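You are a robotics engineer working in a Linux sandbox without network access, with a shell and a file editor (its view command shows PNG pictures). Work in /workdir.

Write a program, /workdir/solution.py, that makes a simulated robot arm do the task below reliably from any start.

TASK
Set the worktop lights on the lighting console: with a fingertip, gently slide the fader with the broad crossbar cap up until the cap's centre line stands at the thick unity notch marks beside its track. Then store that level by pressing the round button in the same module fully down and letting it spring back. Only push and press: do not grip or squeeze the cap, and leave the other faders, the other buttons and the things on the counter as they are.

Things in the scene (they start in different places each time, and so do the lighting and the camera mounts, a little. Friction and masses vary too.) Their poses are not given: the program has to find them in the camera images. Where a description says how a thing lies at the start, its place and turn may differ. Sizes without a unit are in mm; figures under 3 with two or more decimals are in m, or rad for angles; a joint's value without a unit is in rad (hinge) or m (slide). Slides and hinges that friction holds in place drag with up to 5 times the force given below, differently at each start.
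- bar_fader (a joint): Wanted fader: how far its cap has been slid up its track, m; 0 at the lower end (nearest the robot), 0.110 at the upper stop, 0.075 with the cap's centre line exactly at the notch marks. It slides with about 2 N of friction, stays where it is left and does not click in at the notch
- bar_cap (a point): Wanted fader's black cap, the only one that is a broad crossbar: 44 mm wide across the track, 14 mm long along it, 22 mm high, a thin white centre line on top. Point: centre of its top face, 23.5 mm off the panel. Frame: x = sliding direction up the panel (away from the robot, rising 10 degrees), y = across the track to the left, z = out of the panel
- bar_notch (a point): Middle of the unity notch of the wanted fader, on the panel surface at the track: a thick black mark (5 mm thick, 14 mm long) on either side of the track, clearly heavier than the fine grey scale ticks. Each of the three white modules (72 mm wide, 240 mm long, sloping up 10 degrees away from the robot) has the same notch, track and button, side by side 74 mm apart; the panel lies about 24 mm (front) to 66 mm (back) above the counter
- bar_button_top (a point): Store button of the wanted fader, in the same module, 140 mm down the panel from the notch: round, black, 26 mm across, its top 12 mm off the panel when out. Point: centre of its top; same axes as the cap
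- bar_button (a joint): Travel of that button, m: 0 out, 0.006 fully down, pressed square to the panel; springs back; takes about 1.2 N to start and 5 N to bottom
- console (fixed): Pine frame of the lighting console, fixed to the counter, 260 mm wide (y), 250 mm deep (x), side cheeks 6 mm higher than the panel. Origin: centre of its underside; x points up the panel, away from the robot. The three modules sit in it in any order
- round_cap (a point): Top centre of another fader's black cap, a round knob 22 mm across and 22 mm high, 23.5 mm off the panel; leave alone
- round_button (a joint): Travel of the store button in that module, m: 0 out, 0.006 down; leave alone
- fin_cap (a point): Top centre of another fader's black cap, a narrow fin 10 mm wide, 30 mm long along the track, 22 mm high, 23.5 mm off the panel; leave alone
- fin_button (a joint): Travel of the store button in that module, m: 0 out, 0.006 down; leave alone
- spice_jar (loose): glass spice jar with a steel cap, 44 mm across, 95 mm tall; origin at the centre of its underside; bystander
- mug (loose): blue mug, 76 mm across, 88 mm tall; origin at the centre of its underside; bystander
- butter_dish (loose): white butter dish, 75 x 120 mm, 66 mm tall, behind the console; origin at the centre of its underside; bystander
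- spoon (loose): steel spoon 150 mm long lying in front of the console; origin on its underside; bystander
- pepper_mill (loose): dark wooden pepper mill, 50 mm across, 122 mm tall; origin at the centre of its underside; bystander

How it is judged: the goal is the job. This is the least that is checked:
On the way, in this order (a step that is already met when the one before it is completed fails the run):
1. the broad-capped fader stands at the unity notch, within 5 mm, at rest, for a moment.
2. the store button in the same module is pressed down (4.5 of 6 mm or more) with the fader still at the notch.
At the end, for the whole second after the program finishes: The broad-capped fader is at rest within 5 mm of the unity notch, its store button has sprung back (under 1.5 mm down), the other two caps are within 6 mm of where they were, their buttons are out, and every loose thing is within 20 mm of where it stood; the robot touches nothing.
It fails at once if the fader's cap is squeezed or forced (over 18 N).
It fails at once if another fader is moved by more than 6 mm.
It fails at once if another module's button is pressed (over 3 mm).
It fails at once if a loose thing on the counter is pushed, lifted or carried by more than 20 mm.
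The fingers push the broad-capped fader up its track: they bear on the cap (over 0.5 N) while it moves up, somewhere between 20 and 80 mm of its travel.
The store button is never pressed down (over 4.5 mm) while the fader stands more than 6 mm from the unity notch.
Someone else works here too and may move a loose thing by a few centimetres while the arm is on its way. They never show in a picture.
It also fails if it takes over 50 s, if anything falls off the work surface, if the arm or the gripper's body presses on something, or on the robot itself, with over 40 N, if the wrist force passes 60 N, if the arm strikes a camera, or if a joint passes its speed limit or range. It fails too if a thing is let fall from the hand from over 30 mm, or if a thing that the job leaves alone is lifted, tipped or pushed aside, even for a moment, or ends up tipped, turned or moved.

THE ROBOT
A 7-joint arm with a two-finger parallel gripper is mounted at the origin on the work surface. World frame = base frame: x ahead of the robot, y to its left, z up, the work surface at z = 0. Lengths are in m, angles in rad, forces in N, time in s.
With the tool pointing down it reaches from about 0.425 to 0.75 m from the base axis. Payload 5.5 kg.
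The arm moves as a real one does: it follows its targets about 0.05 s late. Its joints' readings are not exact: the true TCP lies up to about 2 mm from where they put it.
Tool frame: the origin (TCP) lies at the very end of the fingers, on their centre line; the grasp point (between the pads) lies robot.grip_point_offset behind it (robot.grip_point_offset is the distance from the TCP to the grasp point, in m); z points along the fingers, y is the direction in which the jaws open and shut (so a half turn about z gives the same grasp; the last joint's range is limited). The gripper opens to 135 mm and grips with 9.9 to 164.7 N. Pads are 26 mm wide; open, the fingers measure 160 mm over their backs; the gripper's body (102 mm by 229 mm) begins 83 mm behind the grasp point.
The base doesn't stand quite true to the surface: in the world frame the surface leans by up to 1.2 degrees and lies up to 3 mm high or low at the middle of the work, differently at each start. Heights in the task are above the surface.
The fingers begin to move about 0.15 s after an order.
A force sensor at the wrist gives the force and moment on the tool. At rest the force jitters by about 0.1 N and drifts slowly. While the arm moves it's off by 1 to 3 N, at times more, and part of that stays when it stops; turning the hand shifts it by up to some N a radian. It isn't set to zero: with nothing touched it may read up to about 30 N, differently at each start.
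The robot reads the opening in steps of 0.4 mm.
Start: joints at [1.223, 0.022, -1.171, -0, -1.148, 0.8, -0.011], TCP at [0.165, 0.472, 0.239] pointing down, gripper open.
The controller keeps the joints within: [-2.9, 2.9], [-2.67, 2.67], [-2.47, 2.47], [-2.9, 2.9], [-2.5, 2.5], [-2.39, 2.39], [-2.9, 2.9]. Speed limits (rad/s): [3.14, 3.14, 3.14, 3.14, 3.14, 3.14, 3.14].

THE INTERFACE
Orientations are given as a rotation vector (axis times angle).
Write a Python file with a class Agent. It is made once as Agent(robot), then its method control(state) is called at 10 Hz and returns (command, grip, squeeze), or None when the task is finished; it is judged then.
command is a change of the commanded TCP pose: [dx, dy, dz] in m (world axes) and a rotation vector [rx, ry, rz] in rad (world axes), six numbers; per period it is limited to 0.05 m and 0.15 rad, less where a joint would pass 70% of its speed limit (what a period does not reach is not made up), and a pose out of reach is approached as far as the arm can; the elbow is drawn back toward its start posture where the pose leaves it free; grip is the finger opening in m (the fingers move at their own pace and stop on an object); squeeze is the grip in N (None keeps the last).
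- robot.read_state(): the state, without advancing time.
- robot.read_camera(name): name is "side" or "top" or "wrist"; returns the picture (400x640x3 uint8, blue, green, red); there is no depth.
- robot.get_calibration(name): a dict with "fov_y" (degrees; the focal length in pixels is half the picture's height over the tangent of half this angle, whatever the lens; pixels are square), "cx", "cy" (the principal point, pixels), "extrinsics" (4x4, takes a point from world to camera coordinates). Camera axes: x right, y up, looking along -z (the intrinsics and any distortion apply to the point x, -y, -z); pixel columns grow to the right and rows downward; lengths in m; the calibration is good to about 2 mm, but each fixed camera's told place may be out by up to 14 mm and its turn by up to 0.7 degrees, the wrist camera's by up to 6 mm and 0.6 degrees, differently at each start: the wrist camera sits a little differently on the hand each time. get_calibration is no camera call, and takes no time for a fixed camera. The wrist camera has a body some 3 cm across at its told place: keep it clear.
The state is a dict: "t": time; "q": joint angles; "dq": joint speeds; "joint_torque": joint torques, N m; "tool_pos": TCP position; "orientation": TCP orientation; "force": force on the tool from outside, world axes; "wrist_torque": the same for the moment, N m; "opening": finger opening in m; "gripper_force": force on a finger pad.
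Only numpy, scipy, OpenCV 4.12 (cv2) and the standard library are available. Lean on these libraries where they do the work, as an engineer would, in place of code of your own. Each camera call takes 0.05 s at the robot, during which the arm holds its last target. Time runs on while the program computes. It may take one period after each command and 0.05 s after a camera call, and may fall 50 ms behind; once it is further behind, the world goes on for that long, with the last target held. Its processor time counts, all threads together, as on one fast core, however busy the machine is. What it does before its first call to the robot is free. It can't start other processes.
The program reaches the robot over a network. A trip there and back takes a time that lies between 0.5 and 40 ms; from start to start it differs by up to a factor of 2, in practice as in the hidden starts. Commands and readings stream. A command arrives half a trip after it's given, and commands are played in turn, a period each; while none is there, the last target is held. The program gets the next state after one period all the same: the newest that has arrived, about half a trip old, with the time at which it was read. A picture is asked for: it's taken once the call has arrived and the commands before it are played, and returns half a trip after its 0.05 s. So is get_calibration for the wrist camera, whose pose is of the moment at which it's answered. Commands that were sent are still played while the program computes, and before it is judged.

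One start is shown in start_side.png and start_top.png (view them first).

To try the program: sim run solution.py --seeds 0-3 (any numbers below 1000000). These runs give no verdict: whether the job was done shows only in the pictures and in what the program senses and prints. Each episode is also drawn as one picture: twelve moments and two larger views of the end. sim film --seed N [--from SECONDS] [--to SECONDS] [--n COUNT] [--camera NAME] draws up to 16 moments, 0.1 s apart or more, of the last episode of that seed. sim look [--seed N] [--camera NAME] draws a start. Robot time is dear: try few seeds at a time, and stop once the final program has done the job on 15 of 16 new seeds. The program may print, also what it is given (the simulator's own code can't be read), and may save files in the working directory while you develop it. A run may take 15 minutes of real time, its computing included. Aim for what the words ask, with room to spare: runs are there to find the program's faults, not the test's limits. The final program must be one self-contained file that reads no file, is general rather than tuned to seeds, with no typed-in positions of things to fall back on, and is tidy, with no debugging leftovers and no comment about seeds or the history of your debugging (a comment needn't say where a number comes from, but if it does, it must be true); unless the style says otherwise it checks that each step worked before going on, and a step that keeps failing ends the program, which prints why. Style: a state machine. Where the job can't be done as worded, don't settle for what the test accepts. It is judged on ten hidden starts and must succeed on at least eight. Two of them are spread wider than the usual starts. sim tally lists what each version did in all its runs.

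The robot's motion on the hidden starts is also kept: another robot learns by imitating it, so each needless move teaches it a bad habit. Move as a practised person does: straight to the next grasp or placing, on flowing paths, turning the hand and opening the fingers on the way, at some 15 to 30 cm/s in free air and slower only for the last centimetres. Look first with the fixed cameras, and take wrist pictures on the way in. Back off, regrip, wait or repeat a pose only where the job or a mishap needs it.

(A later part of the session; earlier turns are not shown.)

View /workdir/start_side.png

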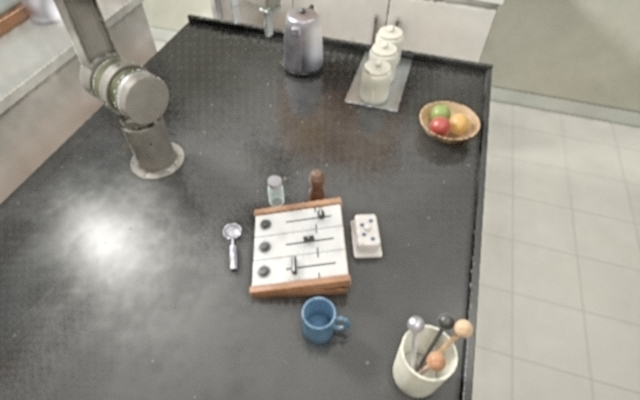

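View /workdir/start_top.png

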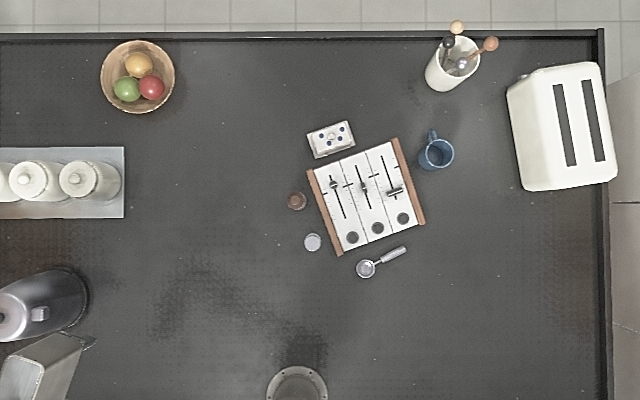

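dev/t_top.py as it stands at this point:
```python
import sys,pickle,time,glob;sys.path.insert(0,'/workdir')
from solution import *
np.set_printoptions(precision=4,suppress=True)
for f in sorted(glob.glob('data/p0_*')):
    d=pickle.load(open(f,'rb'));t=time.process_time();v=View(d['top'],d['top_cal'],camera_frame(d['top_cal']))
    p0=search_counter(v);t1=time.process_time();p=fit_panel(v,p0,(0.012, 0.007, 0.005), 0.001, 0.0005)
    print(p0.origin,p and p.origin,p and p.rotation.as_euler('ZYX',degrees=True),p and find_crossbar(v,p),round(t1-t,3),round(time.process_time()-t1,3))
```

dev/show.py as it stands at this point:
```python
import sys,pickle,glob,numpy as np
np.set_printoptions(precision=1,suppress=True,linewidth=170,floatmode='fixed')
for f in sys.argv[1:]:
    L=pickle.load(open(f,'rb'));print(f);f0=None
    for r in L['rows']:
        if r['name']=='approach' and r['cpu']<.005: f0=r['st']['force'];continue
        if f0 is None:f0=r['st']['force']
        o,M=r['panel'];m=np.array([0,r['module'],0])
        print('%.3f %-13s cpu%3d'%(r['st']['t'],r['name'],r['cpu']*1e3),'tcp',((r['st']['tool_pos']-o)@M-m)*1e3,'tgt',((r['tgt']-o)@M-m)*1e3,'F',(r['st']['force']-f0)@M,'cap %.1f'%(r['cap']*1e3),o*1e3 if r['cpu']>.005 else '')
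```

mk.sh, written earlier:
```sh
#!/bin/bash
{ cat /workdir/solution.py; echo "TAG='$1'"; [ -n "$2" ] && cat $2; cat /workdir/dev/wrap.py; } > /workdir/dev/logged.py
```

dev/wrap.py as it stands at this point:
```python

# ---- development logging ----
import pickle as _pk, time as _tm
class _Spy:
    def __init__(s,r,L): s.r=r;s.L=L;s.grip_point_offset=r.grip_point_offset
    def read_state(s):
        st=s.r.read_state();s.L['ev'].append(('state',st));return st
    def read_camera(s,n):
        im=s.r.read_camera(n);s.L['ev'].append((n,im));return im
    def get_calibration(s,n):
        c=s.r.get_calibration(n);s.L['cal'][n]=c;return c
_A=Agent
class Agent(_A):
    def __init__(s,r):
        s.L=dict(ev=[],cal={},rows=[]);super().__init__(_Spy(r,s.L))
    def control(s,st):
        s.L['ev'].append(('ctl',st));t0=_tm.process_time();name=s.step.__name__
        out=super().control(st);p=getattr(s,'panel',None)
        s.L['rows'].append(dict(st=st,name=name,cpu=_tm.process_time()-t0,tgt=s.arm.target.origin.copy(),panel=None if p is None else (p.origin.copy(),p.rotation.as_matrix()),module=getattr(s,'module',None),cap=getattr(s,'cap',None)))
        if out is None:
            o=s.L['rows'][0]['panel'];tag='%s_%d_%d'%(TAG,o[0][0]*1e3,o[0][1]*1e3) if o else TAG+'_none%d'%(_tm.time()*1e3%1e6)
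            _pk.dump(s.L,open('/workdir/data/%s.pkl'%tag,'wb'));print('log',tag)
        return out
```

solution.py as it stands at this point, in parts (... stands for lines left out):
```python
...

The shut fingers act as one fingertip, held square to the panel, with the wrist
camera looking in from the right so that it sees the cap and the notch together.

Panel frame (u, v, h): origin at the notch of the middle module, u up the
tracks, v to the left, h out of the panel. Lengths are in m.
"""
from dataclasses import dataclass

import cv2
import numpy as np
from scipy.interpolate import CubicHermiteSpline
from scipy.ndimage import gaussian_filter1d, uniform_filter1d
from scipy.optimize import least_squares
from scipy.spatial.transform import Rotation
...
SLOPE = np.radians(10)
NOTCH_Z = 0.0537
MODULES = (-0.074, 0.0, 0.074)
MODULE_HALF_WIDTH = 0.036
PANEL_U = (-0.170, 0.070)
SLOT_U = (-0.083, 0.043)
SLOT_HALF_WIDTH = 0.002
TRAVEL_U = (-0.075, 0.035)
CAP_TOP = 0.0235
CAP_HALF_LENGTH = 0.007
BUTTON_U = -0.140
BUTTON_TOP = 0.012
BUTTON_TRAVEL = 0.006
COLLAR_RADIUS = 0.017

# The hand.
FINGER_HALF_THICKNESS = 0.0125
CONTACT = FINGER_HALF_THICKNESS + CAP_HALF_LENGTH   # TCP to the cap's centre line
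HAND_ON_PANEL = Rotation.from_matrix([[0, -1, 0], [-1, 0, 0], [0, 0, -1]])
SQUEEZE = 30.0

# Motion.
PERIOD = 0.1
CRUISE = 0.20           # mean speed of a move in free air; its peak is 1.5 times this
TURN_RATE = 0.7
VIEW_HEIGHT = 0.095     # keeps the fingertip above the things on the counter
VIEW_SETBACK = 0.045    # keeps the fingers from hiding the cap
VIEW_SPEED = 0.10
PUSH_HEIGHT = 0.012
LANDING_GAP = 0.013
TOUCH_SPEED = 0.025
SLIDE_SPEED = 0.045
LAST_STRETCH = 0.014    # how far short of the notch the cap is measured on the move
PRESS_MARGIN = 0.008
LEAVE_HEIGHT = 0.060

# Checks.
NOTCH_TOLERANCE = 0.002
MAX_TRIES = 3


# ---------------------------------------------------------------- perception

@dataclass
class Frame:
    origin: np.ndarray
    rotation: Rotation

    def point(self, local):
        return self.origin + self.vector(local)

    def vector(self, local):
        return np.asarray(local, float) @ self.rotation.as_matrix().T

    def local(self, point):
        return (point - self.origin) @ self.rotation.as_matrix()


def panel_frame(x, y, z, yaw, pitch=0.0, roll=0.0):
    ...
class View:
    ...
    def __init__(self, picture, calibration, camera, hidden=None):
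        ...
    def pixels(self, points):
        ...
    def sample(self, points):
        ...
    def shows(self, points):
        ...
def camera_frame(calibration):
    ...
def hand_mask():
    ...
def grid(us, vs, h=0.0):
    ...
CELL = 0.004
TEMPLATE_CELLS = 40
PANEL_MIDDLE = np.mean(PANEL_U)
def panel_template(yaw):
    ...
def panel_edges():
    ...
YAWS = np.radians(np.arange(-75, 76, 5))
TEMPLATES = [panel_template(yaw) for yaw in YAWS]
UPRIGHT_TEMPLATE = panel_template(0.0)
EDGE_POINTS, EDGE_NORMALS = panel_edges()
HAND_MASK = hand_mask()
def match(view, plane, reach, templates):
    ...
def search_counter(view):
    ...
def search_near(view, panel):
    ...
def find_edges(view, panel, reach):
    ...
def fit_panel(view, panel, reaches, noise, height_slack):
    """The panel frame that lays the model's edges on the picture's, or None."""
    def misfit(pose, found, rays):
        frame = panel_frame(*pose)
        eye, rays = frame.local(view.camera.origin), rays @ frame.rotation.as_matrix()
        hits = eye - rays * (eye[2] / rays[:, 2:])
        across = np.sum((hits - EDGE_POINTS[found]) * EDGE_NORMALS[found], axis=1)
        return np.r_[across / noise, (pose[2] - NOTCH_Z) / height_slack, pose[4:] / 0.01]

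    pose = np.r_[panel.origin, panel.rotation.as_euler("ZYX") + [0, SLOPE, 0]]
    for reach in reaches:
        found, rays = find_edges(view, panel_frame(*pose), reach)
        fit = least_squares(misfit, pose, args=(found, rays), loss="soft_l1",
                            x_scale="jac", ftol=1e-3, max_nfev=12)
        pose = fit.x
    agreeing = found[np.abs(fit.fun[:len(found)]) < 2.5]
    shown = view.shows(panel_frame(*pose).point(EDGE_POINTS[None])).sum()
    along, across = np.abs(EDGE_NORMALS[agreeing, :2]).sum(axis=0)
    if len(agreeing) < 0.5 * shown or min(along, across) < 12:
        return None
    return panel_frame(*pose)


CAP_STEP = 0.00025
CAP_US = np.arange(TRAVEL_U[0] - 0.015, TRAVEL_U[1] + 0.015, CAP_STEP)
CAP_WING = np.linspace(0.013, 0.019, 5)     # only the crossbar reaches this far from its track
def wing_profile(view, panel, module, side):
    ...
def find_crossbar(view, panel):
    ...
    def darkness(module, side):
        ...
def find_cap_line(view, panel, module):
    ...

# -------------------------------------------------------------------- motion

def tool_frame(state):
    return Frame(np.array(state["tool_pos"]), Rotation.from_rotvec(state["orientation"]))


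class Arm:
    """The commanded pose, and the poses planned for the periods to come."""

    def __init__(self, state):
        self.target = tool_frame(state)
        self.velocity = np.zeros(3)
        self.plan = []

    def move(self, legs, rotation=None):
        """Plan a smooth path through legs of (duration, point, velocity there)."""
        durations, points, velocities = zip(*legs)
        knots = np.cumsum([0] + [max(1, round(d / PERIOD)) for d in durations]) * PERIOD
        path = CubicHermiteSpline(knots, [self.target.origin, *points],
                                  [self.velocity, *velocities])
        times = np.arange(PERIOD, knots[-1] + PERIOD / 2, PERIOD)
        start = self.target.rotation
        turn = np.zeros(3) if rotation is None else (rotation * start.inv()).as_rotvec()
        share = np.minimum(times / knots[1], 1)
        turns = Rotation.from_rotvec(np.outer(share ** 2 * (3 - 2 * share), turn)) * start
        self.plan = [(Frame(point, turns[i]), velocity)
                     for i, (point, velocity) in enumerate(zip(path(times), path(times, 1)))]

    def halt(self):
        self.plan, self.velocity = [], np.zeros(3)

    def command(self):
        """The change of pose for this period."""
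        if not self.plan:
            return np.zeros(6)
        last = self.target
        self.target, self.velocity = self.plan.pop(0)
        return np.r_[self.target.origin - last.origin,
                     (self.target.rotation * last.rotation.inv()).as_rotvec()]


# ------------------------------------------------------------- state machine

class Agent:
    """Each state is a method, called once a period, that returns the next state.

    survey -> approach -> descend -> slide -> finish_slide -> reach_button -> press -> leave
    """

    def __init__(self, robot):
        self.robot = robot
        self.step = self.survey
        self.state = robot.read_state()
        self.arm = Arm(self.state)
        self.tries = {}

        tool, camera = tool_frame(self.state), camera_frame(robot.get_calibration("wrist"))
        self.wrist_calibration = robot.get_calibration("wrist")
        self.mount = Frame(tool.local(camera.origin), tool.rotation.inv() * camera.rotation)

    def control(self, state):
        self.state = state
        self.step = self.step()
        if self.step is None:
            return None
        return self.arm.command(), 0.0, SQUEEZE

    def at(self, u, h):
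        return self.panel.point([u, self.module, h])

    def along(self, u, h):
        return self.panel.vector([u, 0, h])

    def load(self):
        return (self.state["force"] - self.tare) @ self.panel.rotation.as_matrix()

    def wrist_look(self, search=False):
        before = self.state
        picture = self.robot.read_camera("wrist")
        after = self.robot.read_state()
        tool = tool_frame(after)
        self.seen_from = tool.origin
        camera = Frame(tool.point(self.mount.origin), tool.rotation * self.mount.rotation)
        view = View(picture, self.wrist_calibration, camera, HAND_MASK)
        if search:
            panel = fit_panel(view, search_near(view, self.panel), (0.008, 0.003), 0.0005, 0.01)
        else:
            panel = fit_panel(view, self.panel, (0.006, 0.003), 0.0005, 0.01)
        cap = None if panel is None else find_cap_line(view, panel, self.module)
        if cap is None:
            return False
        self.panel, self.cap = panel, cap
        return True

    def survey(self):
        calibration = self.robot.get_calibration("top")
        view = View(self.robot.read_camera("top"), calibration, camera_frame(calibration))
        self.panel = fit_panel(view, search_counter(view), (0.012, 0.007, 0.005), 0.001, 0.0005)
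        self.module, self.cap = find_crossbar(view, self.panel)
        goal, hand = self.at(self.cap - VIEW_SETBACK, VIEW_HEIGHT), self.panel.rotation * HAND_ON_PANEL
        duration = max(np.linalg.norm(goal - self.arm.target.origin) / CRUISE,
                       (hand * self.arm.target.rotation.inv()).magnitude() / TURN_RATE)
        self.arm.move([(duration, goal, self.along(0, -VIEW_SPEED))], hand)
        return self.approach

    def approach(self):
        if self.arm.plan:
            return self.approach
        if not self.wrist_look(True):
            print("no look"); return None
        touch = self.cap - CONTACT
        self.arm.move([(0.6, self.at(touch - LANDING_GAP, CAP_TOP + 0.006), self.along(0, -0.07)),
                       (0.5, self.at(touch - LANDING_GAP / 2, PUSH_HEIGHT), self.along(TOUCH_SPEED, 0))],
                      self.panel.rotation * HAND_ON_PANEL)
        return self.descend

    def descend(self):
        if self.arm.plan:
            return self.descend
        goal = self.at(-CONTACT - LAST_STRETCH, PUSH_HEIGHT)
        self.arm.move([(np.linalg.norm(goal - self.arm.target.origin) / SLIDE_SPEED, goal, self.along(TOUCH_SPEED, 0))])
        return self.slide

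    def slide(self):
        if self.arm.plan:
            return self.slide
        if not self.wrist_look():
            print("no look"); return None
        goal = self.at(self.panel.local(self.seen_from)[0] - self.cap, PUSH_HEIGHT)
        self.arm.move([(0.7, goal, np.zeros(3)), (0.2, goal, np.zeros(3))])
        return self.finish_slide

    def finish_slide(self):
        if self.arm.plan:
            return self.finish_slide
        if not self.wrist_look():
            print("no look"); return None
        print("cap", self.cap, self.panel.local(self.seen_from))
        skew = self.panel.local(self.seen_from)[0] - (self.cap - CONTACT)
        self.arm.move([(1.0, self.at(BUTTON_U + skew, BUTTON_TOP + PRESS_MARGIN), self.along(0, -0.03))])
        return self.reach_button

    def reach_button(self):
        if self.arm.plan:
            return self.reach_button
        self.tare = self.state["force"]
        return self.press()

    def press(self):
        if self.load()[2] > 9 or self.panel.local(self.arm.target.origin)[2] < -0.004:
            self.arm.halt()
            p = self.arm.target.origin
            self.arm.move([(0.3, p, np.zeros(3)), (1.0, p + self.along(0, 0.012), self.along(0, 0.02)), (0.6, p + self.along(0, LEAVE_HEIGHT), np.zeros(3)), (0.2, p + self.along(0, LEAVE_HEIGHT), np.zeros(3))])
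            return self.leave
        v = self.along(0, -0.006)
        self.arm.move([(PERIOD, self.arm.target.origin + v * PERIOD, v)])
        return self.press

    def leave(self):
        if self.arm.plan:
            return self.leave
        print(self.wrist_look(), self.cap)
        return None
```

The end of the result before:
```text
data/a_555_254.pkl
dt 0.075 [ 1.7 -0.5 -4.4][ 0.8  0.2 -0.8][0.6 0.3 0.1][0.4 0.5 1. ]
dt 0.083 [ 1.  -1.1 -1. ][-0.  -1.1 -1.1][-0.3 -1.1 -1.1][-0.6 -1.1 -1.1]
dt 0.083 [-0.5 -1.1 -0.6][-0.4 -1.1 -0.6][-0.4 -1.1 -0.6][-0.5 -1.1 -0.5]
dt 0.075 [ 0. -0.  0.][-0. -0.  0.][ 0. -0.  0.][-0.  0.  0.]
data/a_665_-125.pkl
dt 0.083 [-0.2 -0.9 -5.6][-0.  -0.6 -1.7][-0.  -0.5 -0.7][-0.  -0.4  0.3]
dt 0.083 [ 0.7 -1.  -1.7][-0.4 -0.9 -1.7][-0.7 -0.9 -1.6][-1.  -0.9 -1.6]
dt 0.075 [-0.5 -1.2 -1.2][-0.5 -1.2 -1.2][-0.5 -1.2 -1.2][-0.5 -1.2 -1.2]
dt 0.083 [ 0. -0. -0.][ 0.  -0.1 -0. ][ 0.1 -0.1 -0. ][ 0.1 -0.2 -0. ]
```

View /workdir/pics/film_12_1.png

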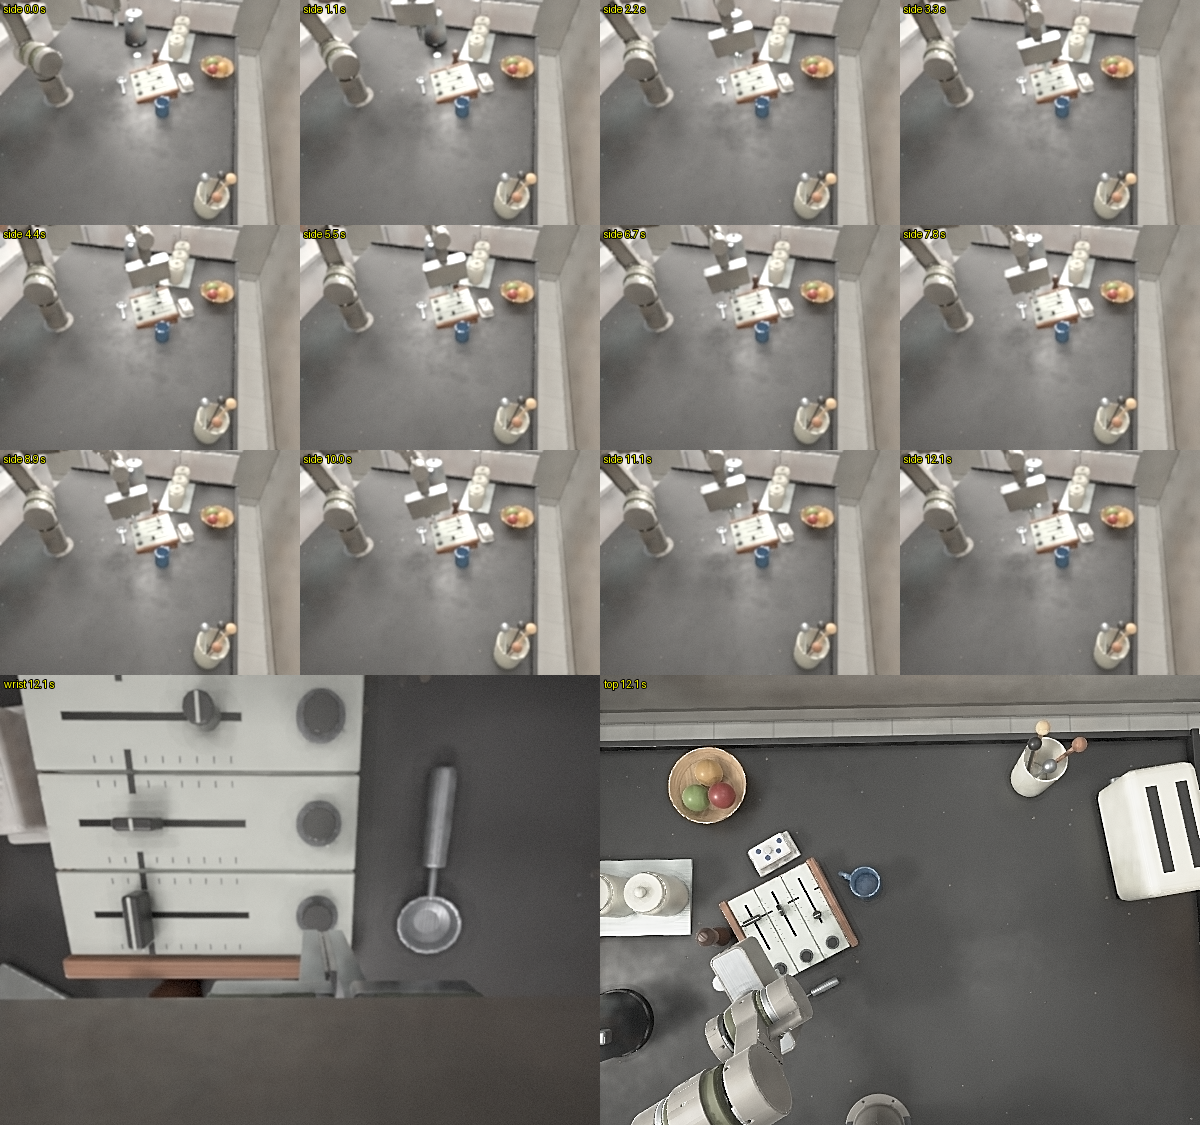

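```bash
cd /workdir; python3 - <<'E'
s=open('solution.py').read()
a=s.index('# The hand.');b=s.index('# ---------------------------------------------------------------- perception')
s=s[:a]+'''# The hand.
FINGER_HALF_THICKNESS = 0.0125
CONTACT = FINGER_HALF_THICKNESS + CAP_HALF_LENGTH   # TCP to the cap's centre line
HAND_ON_PANEL = Rotation.from_matrix([[0, -1, 0], [-1, 0, 0], [0, 0, -1]])
SQUEEZE = 30.0
PICTURE_AGE = 0.045     # a wrist picture is this much older than the state read after it

# Motion.
PERIOD = 0.1
CRUISE = 0.20           # mean speed of the long move; its peak is about 1.5 times this
HOP_SPEED = 0.125       # mean speed of the short moves over the panel
TURN_RATE = 0.7
VIEW_HEIGHT = 0.095     # keeps the fingertip above the things on the counter
VIEW_SETBACK = 0.045    # keeps the fingers from hiding the cap
VIEW_SPEED = 0.10
PUSH_HEIGHT = 0.013
LANDING_GAP = 0.014
TOUCH_SPEED = 0.03
SLIDE_SPEED = 0.045
LAST_STRETCH = 0.015    # how far short of the notch the cap is measured on the move
PRESS_MARGIN = 0.007
PRESS_SPEEDS = (0.003, 0.018)
RELEASE_SPEED = 0.03
RELEASE_RISE = 0.015
LEAVE_HEIGHT = 0.060
SETTLE = 0.2
REST = np.zeros(3)

# Checks. Forces are in N.
NOTCH_TOLERANCE = 0.0025
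BUMP_FORCE = 8.0
JAM_FORCE = 14.0
BOTTOMED_FORCE = 7.0
SPRING_FELT = 1.0
MAX_MISHAPS = 3


'''+s[b:]
s=s.replace("BUTTON_TRAVEL = 0.006\n","BUTTON_TRAVEL = 0.006\nBUTTON_FORCES = (1.2, 5.0)      # N, to start and to bottom\n")
s=s.replace("from dataclasses import dataclass\n","from collections import deque\nfrom dataclasses import dataclass\n")
s=s.replace("min(along, across) < 12","min(along, across) < 8")
a=s.index('class Arm:')
s=s[:a]+'''class Arm:
    """The commanded pose, and the poses planned for the periods to come."""

    def __init__(self, state):
        self.target = tool_frame(state)
        self.velocity = REST
        self.plan = []

    def time_to(self, point, speed):
        return np.linalg.norm(point - self.target.origin) / speed

    def move(self, legs, rotation=None):
        """Plan a smooth path through legs of (duration, point, velocity there).

        The hand turns to the given rotation during the first leg.
        """
        durations, points, velocities = zip(*legs)
        knots = np.cumsum([0] + [max(1, round(d / PERIOD)) for d in durations]) * PERIOD
        path = CubicHermiteSpline(knots, [self.target.origin, *points],
                                  [self.velocity, *velocities])
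        times = np.arange(PERIOD, knots[-1] + PERIOD / 2, PERIOD)
        start = self.target.rotation
        turn = np.zeros(3) if rotation is None else (rotation * start.inv()).as_rotvec()
        share = np.minimum(times / knots[1], 1)
        turns = Rotation.from_rotvec(np.outer(share ** 2 * (3 - 2 * share), turn)) * start
        self.plan = [(Frame(point, turns[i]), velocity)
                     for i, (point, velocity) in enumerate(zip(path(times), path(times, 1)))]

    def halt(self):
        self.plan, self.velocity = [], REST

    def command(self):
        """The change of pose for this period."""
        if not self.plan:
            return np.zeros(6)
        last = self.target
        self.target, self.velocity = self.plan.pop(0)
        return np.r_[self.target.origin - last.origin,
                     (self.target.rotation * last.rotation.inv()).as_rotvec()]


# ------------------------------------------------------------- state machine

class Agent:
    """Each state is a method that is called once a period and returns the next state.

    survey -> approach -> descend -> slide -> reach_button -> press -> release -> leave

    A start_* method plans a state's motion. A failed check leads through recover()
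    back to approach, or to give_up after too many of them.
    """

    def __init__(self, robot):
        self.robot = robot
        self.reading = robot.read_state()
        self.wrist_calibration = robot.get_calibration("wrist")
        tool, camera = tool_frame(self.reading), camera_frame(self.wrist_calibration)
        self.mount = Frame(tool.local(camera.origin), tool.rotation.inv() * camera.rotation)
        self.arm = Arm(self.reading)
        self.state = self.survey
        self.mishaps = 0

        self.panel = None       # the panel frame
        self.module = None      # v of the crossbar's track
        self.cap = None         # u of the crossbar's centre line; 0 is the notch
        self.seen_from = None   # u of the TCP at the last wrist picture
        self.skew = 0.0         # u of the TCP less u of the true fingertip
        self.direction = 1      # -1 while the cap is pushed back from beyond the notch
        self.forces = deque(maxlen=6)
        self.tare = None
        self.stroke = []        # (h, load) while the button is pressed or released
        self.bottom = None      # h of the TCP with the button fully down

    def control(self, reading):
        self.reading = reading
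        self.forces.append(reading["force"])
        self.state = self.state()
        if self.state is None:
            return None
        return self.arm.command(), 0.0, SQUEEZE

    # Geometry and sensing.

    def at(self, u, h):
        """World point over the crossbar's track."""
        return self.panel.point([u, self.module, h])

    def along(self, u, h):
        """World vector up the track and out of the panel."""
        return self.panel.vector([u, 0, h])

    def height(self, point):
        return self.panel.local(point)[2]

    def zero_force(self):
        self.tare = np.median(self.forces, axis=0)

    def load(self):
        """Force on the fingertip, in panel axes."""
        return self.panel.rotation.inv().apply(self.reading["force"] - self.tare)

    def look(self, search=False):
        """Update the panel frame and the cap's place from a wrist picture, if it shows them."""
        picture = self.robot.read_camera("wrist")
        before, after = self.reading, self.robot.read_state()
        tool = tool_frame(after)
        share = PICTURE_AGE / max(after["t"] - before["t"], PICTURE_AGE)
        tool.origin += share * (before["tool_pos"] - tool.origin)
        camera = Frame(tool.point(self.mount.origin), tool.rotation * self.mount.rotation)
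        view = View(picture, self.wrist_calibration, camera, HAND_MASK)

        guess = search_near(view, self.panel) if search else self.panel
        panel = fit_panel(view, guess, reaches=(0.008, 0.003), noise=0.0005, height_slack=0.01)
        cap = None if panel is None else find_cap_line(view, panel, self.module)
        if cap is None:
            return False
        self.panel, self.cap, self.seen_from = panel, cap, panel.local(tool.origin)[0]
        return True

    def cap_at_notch(self):
        return abs(self.cap) <= NOTCH_TOLERANCE

    # Finding the fader.

    def survey(self):
        """Find the console and the crossbar with the top camera, and set off."""
        calibration = self.robot.get_calibration("top")
        view = View(self.robot.read_camera("top"), calibration, camera_frame(calibration))
        panel = fit_panel(view, search_counter(view), reaches=(0.012, 0.007, 0.005),
                          noise=0.001, height_slack=0.0002)
        crossbar = None if panel is None else find_crossbar(view, panel)
        if crossbar is None:
            reason = "the top camera shows no console with a crossbar cap"
            return self.survey if self.may_retry(reason) else None
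        self.panel, (self.module, self.cap) = panel, crossbar

        goal, hand = self.viewpoint(), panel.rotation * HAND_ON_PANEL
        turn = (hand * self.arm.target.rotation.inv()).magnitude()
        duration = max(self.arm.time_to(goal, CRUISE), turn / TURN_RATE)
        self.arm.move([(duration, goal, self.along(0, -VIEW_SPEED))], hand)
        return self.approach

    def viewpoint(self):
        return self.at(self.cap - VIEW_SETBACK, VIEW_HEIGHT)

    def approach(self):
        """Fly in over the console, and take a wrist picture on the way down."""
        if self.arm.plan:
            return self.approach
        if not self.look(search=True):
            return self.recover("the wrist camera doesn't show the crossbar on the way in")
        self.zero_force()
        return self.start_reach_button() if self.cap_at_notch() else self.start_descend()

    # Sliding the cap.

    def start_descend(self):
        self.direction = 1 if self.cap < 0 else -1
        gap = self.direction * LANDING_GAP
        touch = self.cap - self.direction * CONTACT
        above = self.at(touch - gap, CAP_TOP + 0.007)
        beside = self.at(touch - gap / 2, PUSH_HEIGHT)
        self.arm.move([(self.arm.time_to(above, HOP_SPEED), above, self.along(0, -0.07)),
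                       (0.5, beside, self.along(self.direction * TOUCH_SPEED, 0))],
                      self.panel.rotation * HAND_ON_PANEL)
        return self.descend

    def descend(self):
        """Swing down behind the cap."""
        if self.load()[2] > BUMP_FORCE:
            return self.recover("the fingertip met something on the way down")
        if self.arm.plan:
            return self.descend
        self.zero_force()
        finger = self.panel.local(self.arm.target.origin)[0]
        distance = -self.direction * finger - CONTACT - LAST_STRETCH
        self.push(max(distance, LANDING_GAP / 2), SLIDE_SPEED, TOUCH_SPEED)
        return self.slide

    def push(self, distance, speed, end_speed):
        """Plan a stroke straight along the track, so as not to rub across the cap."""
        ahead = self.along(self.direction, 0)
        goal = self.arm.target.origin + ahead * distance
        legs = [(max(distance / speed, 0.3), goal, ahead * end_speed)]
        self.arm.move(legs if end_speed else legs + [(SETTLE, goal, REST)])

    def slide(self):
        """Push the cap; after each stroke measure what is left to the notch."""
        if np.abs(self.load()).max() > JAM_FORCE:
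            return self.recover("the cap doesn't give way to a gentle push")
        if self.arm.plan:
            return self.slide
        was_at = self.cap
        if not self.look():
            return self.recover("the wrist camera lost sight of the cap")
        left = -self.direction * self.cap
        at_rest = not self.arm.velocity.any()
        if at_rest and self.cap_at_notch():
            if self.direction < 0:
                return self.start_withdraw()
            self.skew = self.seen_from - (self.cap - CONTACT)
            return self.start_reach_button()
        if left < -NOTCH_TOLERANCE:
            return self.recover("the cap went past the notch")
        if at_rest and abs(self.cap - was_at) < 0.001:
            return self.recover("the cap doesn't move with the fingertip")
        under_way = self.direction * (self.panel.local(self.arm.target.origin)[0] - self.seen_from)
        self.push(max(left - (0 if at_rest else under_way), 0), 0.6 * TOUCH_SPEED, 0)
        return self.slide

    # Storing the level.

    def start_reach_button(self):
        goal = self.at(BUTTON_U + self.skew, BUTTON_TOP + PRESS_MARGIN)
        self.arm.move([(self.arm.time_to(goal, HOP_SPEED), goal, self.along(0, -0.04))])
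        return self.reach_button

    def reach_button(self):
        """Draw back from the cap in a low arc that ends just over the button."""
        if self.load()[2] > BUMP_FORCE and self.arm.velocity @ self.along(0, 1) < 0:
            return self.recover("the fingertip met something on the way to the button")
        if self.arm.plan:
            return self.reach_button
        self.zero_force()
        self.stroke = []
        return self.press()

    def press(self):
        """Go down square to the panel, slowing as the spring's force tells of the stop."""
        height, load = self.height(self.reading["tool_pos"]), self.load()[2]
        self.stroke.append((height, load))
        if load > BOTTOMED_FORCE:
            self.bottom = height
            if not self.spring_felt(BUTTON_TRAVEL / 3):
                return self.recover("the fingertip met something hard instead of the button")
            return self.start_release()
        target = self.height(self.arm.target.origin)
        if target < -PRESS_MARGIN:
            return self.recover("the button didn't reach its stop")
        start, full = BUTTON_FORCES
        room = BUTTON_TRAVEL * (full - load) / (full - start) - (height - target)
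        velocity = self.along(0, -np.clip(0.6 * room / PERIOD, *PRESS_SPEEDS))
        self.arm.move([(PERIOD, self.arm.target.origin + velocity * PERIOD, velocity)])
        return self.press

    def spring_felt(self, rise):
        """Whether the button pushed on the fingertip at least this far above its stop."""
        return any(rise < height - self.bottom < BUTTON_TRAVEL and load > SPRING_FELT
                   for height, load in self.stroke)

    def start_release(self):
        self.stroke = []
        self.arm.halt()
        off = self.arm.target.origin + self.along(0, RELEASE_RISE)
        clear = self.arm.target.origin + self.along(0, LEAVE_HEIGHT)
        self.arm.move([(RELEASE_RISE / RELEASE_SPEED, off, self.along(0, RELEASE_SPEED)),
                       (0.6, clear, REST), (SETTLE, clear, REST)])
        return self.release

    def release(self):
        """Let the button up, feeling it follow, and lift clear."""
        self.stroke.append((self.height(self.reading["tool_pos"]), self.load()[2]))
        if self.arm.plan:
            return self.release
        if not self.spring_felt(BUTTON_TRAVEL / 12):
            return self.recover("the button didn't spring back")
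        if self.look() and not self.cap_at_notch():
            return self.recover("the cap is no longer at the notch")
        print(f"Level stored with the cap {1000 * self.cap:+.1f} mm from the notch.")
        return None

    # Mishaps.

    def may_retry(self, reason):
        self.mishaps += 1
        retry = self.mishaps <= MAX_MISHAPS
        print(f"{'Trying again' if retry else 'Giving up'}: {reason}.")
        return retry

    def recover(self, reason):
        if self.may_retry(reason):
            return self.start_withdraw()
        self.arm.halt()
        self.arm.move([self.rise()])
        return self.give_up

    def rise(self):
        """The leg that takes the fingertip straight out from the panel."""
        here = self.arm.target.origin
        return 1.0, here + self.along(0, VIEW_HEIGHT + 0.02 - self.height(here)), REST

    def start_withdraw(self):
        self.arm.halt()
        self.arm.move([self.rise(), (0.7, self.viewpoint(), self.along(0, -VIEW_SPEED))])
        return self.approach

    def give_up(self):
        return self.give_up if self.arm.plan else None
'''
s=s.replace("press -> release -> leave","press -> release")
open('solution.py','w').write(s)
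w=open('dev/wrap.py').read().replace("s.step.__name__","s.state.__name__");open('dev/wrap.py','w').write(w)
E
python3 dev/t_top.py; dev/mk.sh b; sim run dev/logged.py --seeds 4-7; python3 dev/show.py $(ls data/b_* | head -2)
```

```text
[ 0.6425 -0.0034  0.0537] [ 0.6387 -0.0061  0.0542] [ 7.7279 -9.4622 -0.0155] (-0.074, np.float64(-0.05124999999999996)) 0.054 0.018
[0.5586 0.2528 0.0537] [0.5558 0.254  0.0536] [25.8799 -9.3512  0.0389] (0.074, np.float64(-0.05874999999999997)) 0.046 0.017
[ 0.6991 -0.0643  0.0537] [ 0.6974 -0.0663  0.059 ] [-5.4474 -8.9347 -0.196 ] (0.0, np.float64(-0.055999999999999966)) 0.047 0.014
[ 0.6666 -0.1248  0.0537] [ 0.6657 -0.1259  0.0556] [-26.4997  -7.9838   0.136 ] (0.0, np.float64(-0.04774999999999996)) 0.046 0.014
[0.5872 0.048  0.0537] [0.5873 0.0484 0.0533] [  1.5051 -10.5632   0.0283] (0.0, np.float64(-0.06124999999999997)) 0.047 0.015
[ 0.7026 -0.0848  0.0537] [ 0.7011 -0.0859  0.0539] [-27.4398  -8.4652  -0.2833] (0.0, np.float64(-0.06324999999999997)) 0.046 0.015
[ 0.5826 -0.0248  0.0537] [ 0.5818 -0.0213  0.0533] [-23.3265  -9.9794  -1.9485] (0.074, np.float64(-0.05224999999999996)) 0.046 0.016
[0.7265 0.0754 0.0537] [0.7264 0.0753 0.0543] [-9.2829 -9.6364  1.2749] (-0.074, np.float64(-0.04974999999999996)) 0.048 0.014
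seed 4: ran (10.5 s)
  peaks (forces smoothed over 0.04 s; joint_speed as a share of its limit): {'wrist_N': 13.44, 'joint_speed': 0.18}
  printed:
    Level stored with the cap -2.5 mm from the notch.
    log b_581_-21
seed 5: ran (11.1 s)
  peaks (forces smoothed over 0.04 s; joint_speed as a share of its limit): {'wrist_N': 14.17, 'joint_speed': 0.29}
  printed:
    Level stored with the cap -1.5 mm from the notch.
    log b_587_48
seed 6: ran (12.01 s)
  peaks (forces smoothed over 0.04 s; joint_speed as a share of its limit): {'wrist_N': 11.47, 'joint_speed': 0.2}
  printed:
    Level stored with the cap -1.5 mm from the notch.
    log b_701_-85
seed 7: ran (11.13 s)
  peaks (forces smoothed over 0.04 s; joint_speed as a share of its limit): {'wrist_N': 11.68, 'joint_speed': 0.23}
  printed:
    Level stored with the cap -0.2 mm from the notch.
    log b_726_75
seed 4 drawn, picture: /workdir/pics/film_16_4.png
seed 5 drawn, picture: /workdir/pics/film_16_5.png
seed 6 drawn, picture: /workdir/pics/film_16_6.png
seed 7 drawn, picture: /workdir/pics/film_16_7.png
4 run
data/b_581_-21.pkl
0.017 survey        cpu 74 tcp [-537.0  204.7  290.6] tgt [-535.1  203.8  290.1] F [0.0 0.0 0.0] cap -52.2 [581.8 -21.3  53.6]
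2.692 approach      cpu 13 tcp [-109.2    4.8  103.2] tgt [-105.6    3.6   83.0] F [ 0.1  0.3 -0.0] cap -53.7 [592.4 -24.8  51.4]
2.867 descend       cpu  0 tcp [-106.8    3.2   92.2] tgt [-100.5    2.5   68.4] F [-0.8  0.3  1.7] cap -53.7 
2.967 descend       cpu  0 tcp [-101.4    0.6   79.7] tgt [-94.4   1.3  53.4] F [-0.6  1.0  0.5] cap -53.7 
3.067 descend       cpu  0 tcp [-96.3  -0.3  64.4] tgt [-89.4   0.4  40.1] F [-0.1  0.1 -0.8] cap -53.7 
3.167 descend       cpu  0 tcp [-91.8   0.1  49.4] tgt [-87.2   0.0  30.5] F [ 0.3  0.5 -0.2] cap -53.7 
3.267 descend       cpu  0 tcp [-88.1  -0.1  37.0] tgt [-87.0   0.0  24.2] F [ 0.9  0.6 -0.9] cap -53.7 
3.367 descend       cpu  0 tcp [-86.8  -0.3  28.5] tgt [-86.2   0.0  19.3] F [ 0.7  0.8 -0.4] cap -53.7 
3.467 descend       cpu  0 tcp [-86.5  -0.2  22.9] tgt [-84.9  -0.0  15.8] F [ 0.3  0.4 -0.7] cap -53.7 
3.567 descend       cpu  0 tcp [-85.5   0.0  18.6] tgt [-82.9   0.0  13.7] F [ 0.3  0.5 -0.2] cap -53.7 
3.667 descend       cpu  0 tcp [-84.0  -0.0  15.5] tgt [-80.2   0.0  13.0] F [-0.1  0.7 -0.5] cap -53.7 
3.767 descend       cpu  0 tcp [-83.4  -0.7  12.3] tgt [-76.8   0.0  13.0] F [-0.2  0.7 -0.1] cap -53.7 
3.867 slide         cpu  0 tcp [-82.0  -0.9  10.1] tgt [-72.6   0.0  13.0] F [-1.0  0.2 -0.9] cap -53.7 
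3.967 slide         cpu  0 tcp [-75.8   0.6  11.0] tgt [-67.8   0.0  13.0] F [-0.3 -0.2 -0.6] cap -53.7 
4.067 slide         cpu  0 tcp [-73.8   0.6  11.1] tgt [-62.7  -0.0  13.0] F [-10.7   1.6  -0.7] cap -53.7 
4.167 slide         cpu  0 tcp [-69.3   0.5  11.2] tgt [-57.4   0.0  13.0] F [-10.0   0.4   0.1] cap -53.7 
4.267 slide         cpu  0 tcp [-64.0   0.5  11.2] tgt [-52.0  -0.0  13.0] F [-9.9  0.8 -0.3] cap -53.7 
4.367 slide         cpu  0 tcp [-58.6   0.4  11.3] tgt [-46.9   0.0  13.0] F [-9.9  0.7  0.6] cap -53.7 
4.467 slide         cpu  0 tcp [-53.3   0.3  11.3] tgt [-42.1   0.0  13.0] F [-10.1   0.5   1.5] cap -53.7 
4.567 slide         cpu  0 tcp [-48.2   0.3  11.3] tgt [-37.9   0.0  13.0] F [-10.2   0.6   1.9] cap -53.7 
4.667 slide         cpu  0 tcp [-43.6   0.2  11.4] tgt [-34.5   0.0  13.0] F [-9.7  0.1  2.2] cap -53.7 
4.767 slide         cpu 16 tcp [-39.2   1.1  12.0] tgt [-31.2   0.9  13.6] F [-9.3 -0.7  3.3] cap -17.2 [592.0 -25.5  50.3]
4.942 slide         cpu  0 tcp [-35.8   1.0  12.0] tgt [-28.4   0.9  13.6] F [-10.5   1.0   3.1] cap -17.2 
5.042 slide         cpu  0 tcp [-32.8   1.0  12.0] tgt [-26.0   0.9  13.6] F [-9.8  0.7  2.3] cap -17.2 
5.142 slide         cpu  0 tcp [-30.0   1.0  12.1] tgt [-23.9   0.9  13.6] F [-9.9 -0.0  2.5] cap -17.2 
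5.242 slide         cpu  0 tcp [-28.0   1.0  12.1] tgt [-22.4   0.9  13.6] F [-9.6 -0.8  3.5] cap -17.2 
5.342 slide         cpu  0 tcp [-26.1   1.0  12.1] tgt [-21.3   0.9  13.6] F [-9.7 -1.1  3.7] cap -17.2 
5.442 slide         cpu  0 tcp [-24.6   0.9  12.1] tgt [-21.0   0.9  13.6] F [-9.9 -0.8  3.8] cap -17.2 
5.542 slide         cpu  0 tcp [-23.8   0.9  12.1] tgt [-21.0   0.9  13.6] F [-9.6 -0.9  3.7] cap -17.2 
5.642 slide         cpu  0 tcp [-23.5   0.9  12.1] tgt [-21.0   0.9  13.6] F [-9.7 -0.7  3.8] cap -17.2 
5.742 slide         cpu 12 tcp [-23.4   1.1  12.3] tgt [-24.2   1.1  14.3] F [-9.7 -1.1  3.8] cap -2.2 [591.7 -25.6  50.3]
5.917 reach_button  cpu  0 tcp [-23.4   1.1  12.3] tgt [-33.4   1.0  15.6] F [-9.7 -1.1  3.7] cap -2.2 
6.017 reach_button  cpu  0 tcp [-25.2   0.8  12.8] tgt [-46.9   0.9  17.4] F [ 0.7 -0.3 -0.5] cap -2.2 
6.117 reach_button  cpu  0 tcp [-34.4   1.6  15.0] tgt [-63.3   0.7  19.5] F [ 0.5  0.1 -0.7] cap -2.2 
6.217 reach_button  cpu  0 tcp [-50.1   2.2  17.2] tgt [-81.2   0.5  21.4] F [ 0.6  0.6 -0.0] cap -2.2 
6.317 reach_button  cpu  0 tcp [-67.8   3.3  19.4] tgt [-99.1   0.4  22.9] F [-0.1 -0.4 -0.0] cap -2.2 
6.417 reach_button  cpu  0 tcp [-86.3   4.0  21.3] tgt [-115.5    0.2   23.8] F [ 0.4  0.4 -0.4] cap -2.2 
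6.517 reach_button  cpu  0 tcp [-103.8    3.7   22.8] tgt [-129.1    0.1   23.6] F [-0.2  0.5  0.1] cap -2.2 
6.617 reach_button  cpu  0 tcp [-119.5    3.5   23.4] tgt [-138.2    0.0   22.1] F [-0.4  0.1 -0.1] cap -2.2 
6.717 reach_button  cpu  0 tcp [-131.9    3.2   23.0] tgt [-141.6   -0.0   19.0] F [-0.6  0.5 -0.3] cap -2.2 
6.817 reach_button  cpu  0 tcp [-139.4    1.8   21.2] tgt [-141.6   -0.0   17.2] F [-0.9  0.5 -0.3] cap -2.2 
6.917 press         cpu  0 tcp [-141.7    1.0   18.6] tgt [-141.6   -0.0   15.4] F [-0.0  0.4 -0.4] cap -2.2 
7.017 press         cpu  0 tcp [-142.3    0.2   17.2] tgt [-141.6   -0.0   13.6] F [0.3 0.6 0.6] cap -2.2 
7.117 press         cpu  0 tcp [-142.3   -0.0   16.1] tgt [-141.6   -0.0   11.8] F [0.5 1.3 1.3] cap -2.2 
7.217 press         cpu  0 tcp [-142.3    0.0   14.9] tgt [-141.6    0.0   11.2] F [-1.4  0.1  2.2] cap -2.2 
7.317 press         cpu  0 tcp [-142.2    0.1   13.9] tgt [-141.6    0.0   10.9] F [-2.2 -0.8  2.9] cap -2.2 
7.417 press         cpu  0 tcp [-141.5    0.4   13.6] tgt [-141.6    0.0   10.6] F [-2.4 -0.9  2.8] cap -2.2 
7.517 press         cpu  0 tcp [-141.2    0.6   13.1] tgt [-141.6    0.0   10.3] F [-2.8 -1.8  3.1] cap -2.2 
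7.617 press         cpu  0 tcp [-141.3    0.6   12.2] tgt [-141.6    0.0   10.0] F [-1.1 -1.3  3.5] cap -2.2 
7.717 press         cpu  0 tcp [-141.2    0.6   11.4] tgt [-141.6    0.0    9.7] F [-1.5 -2.5  4.1] cap -2.2 
7.817 press         cpu  0 tcp [-141.2    0.6   11.0] tgt [-141.6    0.0   10.8] F [-2.2 -3.2 10.8] cap -2.2 
7.917 release       cpu  0 tcp [-141.2    0.6   11.0] tgt [-141.6    0.0   13.5] F [-2.9 -3.8 11.7] cap -2.2 
8.017 release       cpu  0 tcp [-141.2    0.6   11.0] tgt [-141.6    0.0   17.2] F [-2.8 -3.8 11.8] cap -2.2 
8.117 release       cpu  0 tcp [-141.2    0.6   11.0] tgt [-141.6    0.0   21.2] F [-2.9 -3.7 11.8] cap -2.2 
8.217 release       cpu  0 tcp [-141.3    0.6   11.5] tgt [-141.6    0.0   24.7] F [-1.1 -1.1  3.0] cap -2.2 
8.317 release       cpu  0 tcp [-141.3    0.6   15.2] tgt [-141.6    0.0   30.1] F [0.4 0.4 1.3] cap -2.2 
8.417 release       cpu  0 tcp [-141.6    0.3   21.4] tgt [-141.6    0.0   39.0] F [-0.7  0.0 -0.8] cap -2.2 
8.517 release       cpu  0 tcp [-141.6    0.2   29.9] tgt [-141.6    0.0   49.4] F [-0.7 -0.1 -1.1] cap -2.2 
8.617 release       cpu  0 tcp [-141.2    0.4   41.0] tgt [-141.6    0.0   59.3] F [ 0.3 -0.2 -0.5] cap -2.2 
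8.717 release       cpu  0 tcp [-141.0    0.5   52.4] tgt [-141.6    0.0   66.8] F [-0.5  0.4 -0.2] cap -2.2 
8.817 release       cpu  0 tcp [-141.0    0.6   62.2] tgt [-141.6    0.0   69.7] F [-0.0  0.0  0.0] cap -2.2 
8.917 release       cpu  0 tcp [-141.1    0.6   68.6] tgt [-141.6    0.0   69.7] F [0.0 0.3 0.6] cap -2.2 
9.017 release       cpu  0 tcp [-141.2    0.5   70.5] tgt [-141.6    0.0   69.7] F [-0.0  0.1  0.1] cap -2.2 
9.117 release       cpu 15 tcp [-142.1   -1.5   68.8] tgt [-142.5   -2.0   67.9] F [ 0.2  0.1 -0.0] cap -2.5 [592.4 -24.3  51.7]
data/b_587_48.pkl
0.025 survey        cpu 78 tcp [-369.4  433.9  258.1] tgt [-368.3  432.1  257.8] F [0.0 0.0 0.0] cap -61.0 [587.2  48.4  53.6]
2.808 approach      cpu 15 tcp [-108.5    6.1  107.3] tgt [-106.1    6.2   83.0] F [ 0.7  0.3 -0.1] cap -63.2 [586.9  44.7  50.8]
3.000 descend       cpu  0 tcp [-107.5    6.1   94.6] tgt [-103.5    4.5   68.4] F [-0.2  0.3  2.4] cap -63.2 
3.100 descend       cpu  0 tcp [-105.4    5.5   82.4] tgt [-100.4    2.4   53.4] F [-0.7  1.1  0.4] cap -63.2 
3.200 descend       cpu  0 tcp [-102.8    4.2   67.0] tgt [-97.8   0.7  40.1] F [0.5 0.3 0.1] cap -63.2 
3.300 descend       cpu  0 tcp [-99.9   2.4  51.8] tgt [-96.7  -0.0  30.5] F [0.2 0.6 0.4] cap -63.2 
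3.400 descend       cpu  0 tcp [-97.6   0.9  38.7] tgt [-96.5   0.0  24.2] F [ 0.2  0.1 -1.9] cap -63.2 
3.500 descend       cpu  0 tcp [-96.7   0.3  29.6] tgt [-95.7  -0.0  19.3] F [-0.1  0.2 -2.0] cap -63.2 
3.600 descend       cpu  0 tcp [-96.3   0.2  23.7] tgt [-94.4   0.0  15.8] F [-0.6  0.8 -0.9] cap -63.2 
3.700 descend       cpu  0 tcp [-95.3   0.1  19.2] tgt [-92.4  -0.0  13.7] F [-0.0  0.8 -0.8] cap -63.2 
3.800 descend       cpu  0 tcp [-93.9   0.0  15.9] tgt [-89.7   0.0  13.0] F [ 0.2  0.0 -0.5] cap -63.2 
3.900 descend       cpu  0 tcp [-93.4  -0.0  12.6] tgt [-86.4   0.0  13.0] F [-0.2  0.8 -0.8] cap -63.2 
4.000 slide         cpu  0 tcp [-92.4  -0.1  10.1] tgt [-82.3  -0.0  13.0] F [-0.8  0.5 -1.3] cap -63.2 
4.100 slide         cpu  0 tcp [-86.1   0.0  10.9] tgt [-77.7   0.0  13.0] F [-0.5  0.6 -0.3] cap -63.2 
4.200 slide         cpu  0 tcp [-82.2   0.1  11.6] tgt [-72.8   0.0  13.0] F [-5.6  0.2 -0.6] cap -63.2 
4.300 slide         cpu  0 tcp [-79.6   0.1  11.7] tgt [-67.5   0.0  13.0] F [-8.4 -0.7 -0.3] cap -63.2 
4.400 slide         cpu  0 tcp [-74.3   0.1  11.8] tgt [-62.1  -0.0  13.0] F [-7.0 -2.1 -0.2] cap -63.2 
4.500 slide         cpu  0 tcp [-69.0   0.1  11.8] tgt [-56.7  -0.0  13.0] F [-7.6 -3.4  0.1] cap -63.2 
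4.600 slide         cpu  0 tcp [-63.5   0.2  11.9] tgt [-51.5   0.0  13.0] F [-7.3 -5.6  0.7] cap -63.2 
4.700 slide         cpu  0 tcp [-58.1   0.2  11.9] tgt [-46.5  -0.0  13.0] F [-7.4 -7.0  1.3] cap -63.2 
4.800 slide         cpu  0 tcp [-52.8   0.3  12.0] tgt [-41.9  -0.0  13.0] F [-7.7 -7.1  1.0] cap -63.2 
4.900 slide         cpu  0 tcp [-47.8   0.3  12.0] tgt [-37.9  -0.0  13.0] F [-7.7 -6.5  1.7] cap -63.2 
5.000 slide         cpu  0 tcp [-43.2   0.4  12.0] tgt [-34.5  -0.0  13.0] F [-7.9 -6.4  2.4] cap -63.2 
5.100 slide         cpu 11 tcp [-39.3   0.3  13.1] tgt [-31.7  -0.1  14.0] F [-7.1 -5.7  1.8] cap -18.2 [587.3  44.8  50.0]
5.292 slide         cpu  0 tcp [-35.8   0.3  13.1] tgt [-28.9  -0.1  14.0] F [-8.0 -7.0  2.7] cap -18.2 
5.392 slide         cpu  0 tcp [-33.1   0.4  13.1] tgt [-26.3  -0.1  14.0] F [-7.2 -6.4  2.0] cap -18.2 
5.492 slide         cpu  0 tcp [-30.2   0.4  13.1] tgt [-24.1  -0.1  14.0] F [-7.3 -7.9  2.3] cap -18.2 
5.592 slide         cpu  0 tcp [-27.7   0.4  13.1] tgt [-22.2  -0.1  14.0] F [-7.0 -7.4  2.3] cap -18.2 
5.692 slide         cpu  0 tcp [-25.5   0.4  13.1] tgt [-20.8  -0.1  14.0] F [-7.3 -6.7  2.4] cap -18.2 
5.792 slide         cpu  0 tcp [-23.7   0.5  13.1] tgt [-19.9  -0.1  14.0] F [-7.2 -7.3  2.8] cap -18.2 
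5.892 slide         cpu  0 tcp [-22.3   0.5  13.1] tgt [-19.6  -0.1  14.0] F [-7.3 -7.5  2.9] cap -18.2 
5.992 slide         cpu  0 tcp [-21.4   0.5  13.1] tgt [-19.6  -0.1  14.0] F [-7.0 -7.0  2.4] cap -18.2 
6.092 slide         cpu  0 tcp [-21.2   0.5  13.1] tgt [-19.6  -0.1  14.0] F [-7.1 -6.2  2.5] cap -18.2 
6.192 slide         cpu 13 tcp [-21.0   0.6  13.2] tgt [-22.8  -0.0  14.6] F [-7.2 -6.3  2.7] cap -1.5 [587.2  44.7  49.9]
6.392 reach_button  cpu  0 tcp [-21.0   0.6  13.2] tgt [-32.0  -0.0  15.9] F [-7.2 -6.3  2.6] cap -1.5 
6.492 reach_button  cpu  0 tcp [-22.1   0.7  13.8] tgt [-45.5  -0.0  17.7] F [ 1.3  0.2 -1.2] cap -1.5 
6.592 reach_button  cpu  0 tcp [-30.6   0.6  15.9] tgt [-61.9  -0.0  19.7] F [ 1.1  0.6 -0.7] cap -1.5 
6.692 reach_button  cpu  0 tcp [-45.0   0.5  17.9] tgt [-79.7  -0.0  21.6] F [ 0.4  1.2 -0.2] cap -1.5 
6.792 reach_button  cpu  0 tcp [-61.5   0.4  20.1] tgt [-97.6  -0.0  23.0] F [-0.1  0.2 -1.1] cap -1.5 
6.892 reach_button  cpu  0 tcp [-79.4   0.2  22.1] tgt [-113.9   -0.0   23.8] F [-0.2  1.1 -1.1] cap -1.5 
6.992 reach_button  cpu  0 tcp [-97.1   0.0  23.6] tgt [-127.5   -0.0   23.6] F [-0.4  1.1 -1.0] cap -1.5 
7.092 reach_button  cpu  0 tcp [-113.2   -0.1   24.4] tgt [-136.6   -0.0   22.1] F [-1.2  0.2 -0.1] cap -1.5 
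7.192 reach_button  cpu  0 tcp [-126.2   -0.3   24.1] tgt [-140.0    0.0   19.0] F [-1.3  0.9  0.2] cap -1.5 
7.292 reach_button  cpu  0 tcp [-135.0   -0.4   22.3] tgt [-140.0    0.0   17.2] F [-1.5  0.3 -0.4] cap -1.5 
7.392 press         cpu  0 tcp [-138.7   -0.5   19.3] tgt [-140.0    0.0   15.4] F [-0.1  0.0 -1.4] cap -1.5 
7.492 press         cpu  0 tcp [-139.9   -0.5   17.5] tgt [-140.0    0.0   13.6] F [ 0.3  0.9 -0.7] cap -1.5 
7.592 press         cpu  0 tcp [-140.9   -0.3   16.1] tgt [-140.0    0.0   11.8] F [-0.0  0.5 -0.8] cap -1.5 
7.692 press         cpu  0 tcp [-140.9    0.1   14.8] tgt [-140.0    0.0   10.2] F [-1.7 -0.1  0.7] cap -1.5 
7.792 press         cpu  0 tcp [-140.0    0.4   13.7] tgt [-140.0    0.0    9.9] F [-2.3  0.2  1.7] cap -1.5 
7.892 press         cpu  0 tcp [-139.2    0.6   12.8] tgt [-140.0    0.0    9.2] F [-2.6  0.2  1.7] cap -1.5 
7.992 press         cpu  0 tcp [-139.2    0.6   11.8] tgt [-140.0    0.0    8.9] F [-2.1 -0.6  2.4] cap -1.5 
8.092 press         cpu  0 tcp [-139.1    0.6   10.7] tgt [-140.0    0.0    8.6] F [-1.6 -0.6  3.2] cap -1.5 
8.192 press         cpu  0 tcp [-139.1    0.6   10.0] tgt [-140.0    0.0    8.3] F [-1.4 -0.6  3.7] cap -1.5 
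8.292 press         cpu  0 tcp [-139.2    0.6    9.5] tgt [-140.0    0.0    8.0] F [-1.1 -0.5  4.0] cap -1.5 
8.392 press         cpu  0 tcp [-139.1    0.6    9.3] tgt [-140.0    0.0    9.1] F [-2.5 -0.7 10.7] cap -1.5 
8.492 release       cpu  0 tcp [-139.1    0.6    9.2] tgt [-140.0    0.0   11.8] F [-3.6 -0.7 13.0] cap -1.5 
8.592 release       cpu  0 tcp [-139.1    0.6    9.2] tgt [-140.0    0.0   15.6] F [-3.7 -0.7 13.2] cap -1.5 
8.692 release       cpu  0 tcp [-139.1    0.6    9.2] tgt [-140.0    0.0   19.5] F [-3.6 -0.7 13.0] cap -1.5 
8.792 release       cpu  0 tcp [-139.2    0.6    9.8] tgt [-140.0    0.0   23.0] F [-0.8 -0.9  3.1] cap -1.5 
8.892 release       cpu  0 tcp [-139.3    0.7   13.6] tgt [-140.0    0.0   28.4] F [ 1.5 -1.1  1.3] cap -1.5 
8.992 release       cpu  0 tcp [-140.4    0.8   19.3] tgt [-140.0    0.0   37.3] F [-0.6  0.4 -1.0] cap -1.5 
9.092 release       cpu  0 tcp [-140.4    0.9   27.0] tgt [-140.0    0.0   47.7] F [-0.2  0.8 -1.1] cap -1.5 
9.192 release       cpu  0 tcp [-139.8    1.0   37.6] tgt [-140.0    0.0   57.7] F [ 0.2  0.5 -0.8] cap -1.5 
9.292 release       cpu  0 tcp [-139.5    1.2   49.0] tgt [-140.0    0.0   65.1] F [-0.2  0.4 -0.3] cap -1.5 
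9.392 release       cpu  0 tcp [-139.4    1.3   59.1] tgt [-140.0    0.0   68.0] F [-0.2  0.8 -0.3] cap -1.5 
9.492 release       cpu  0 tcp [-139.4    1.4   66.2] tgt [-140.0    0.0   68.0] F [-0.1  0.4  0.7] cap -1.5 
9.592 release       cpu  0 tcp [-139.4    1.4   68.7] tgt [-140.0    0.0   68.0] F [-0.1  0.4  0.3] cap -1.5 
9.692 release       cpu 12 tcp [-140.1    1.6   67.1] tgt [-140.5    0.2   66.3] F [-0.1  0.7 -0.7] cap -1.5 [587.2  44.6  50.8]
```

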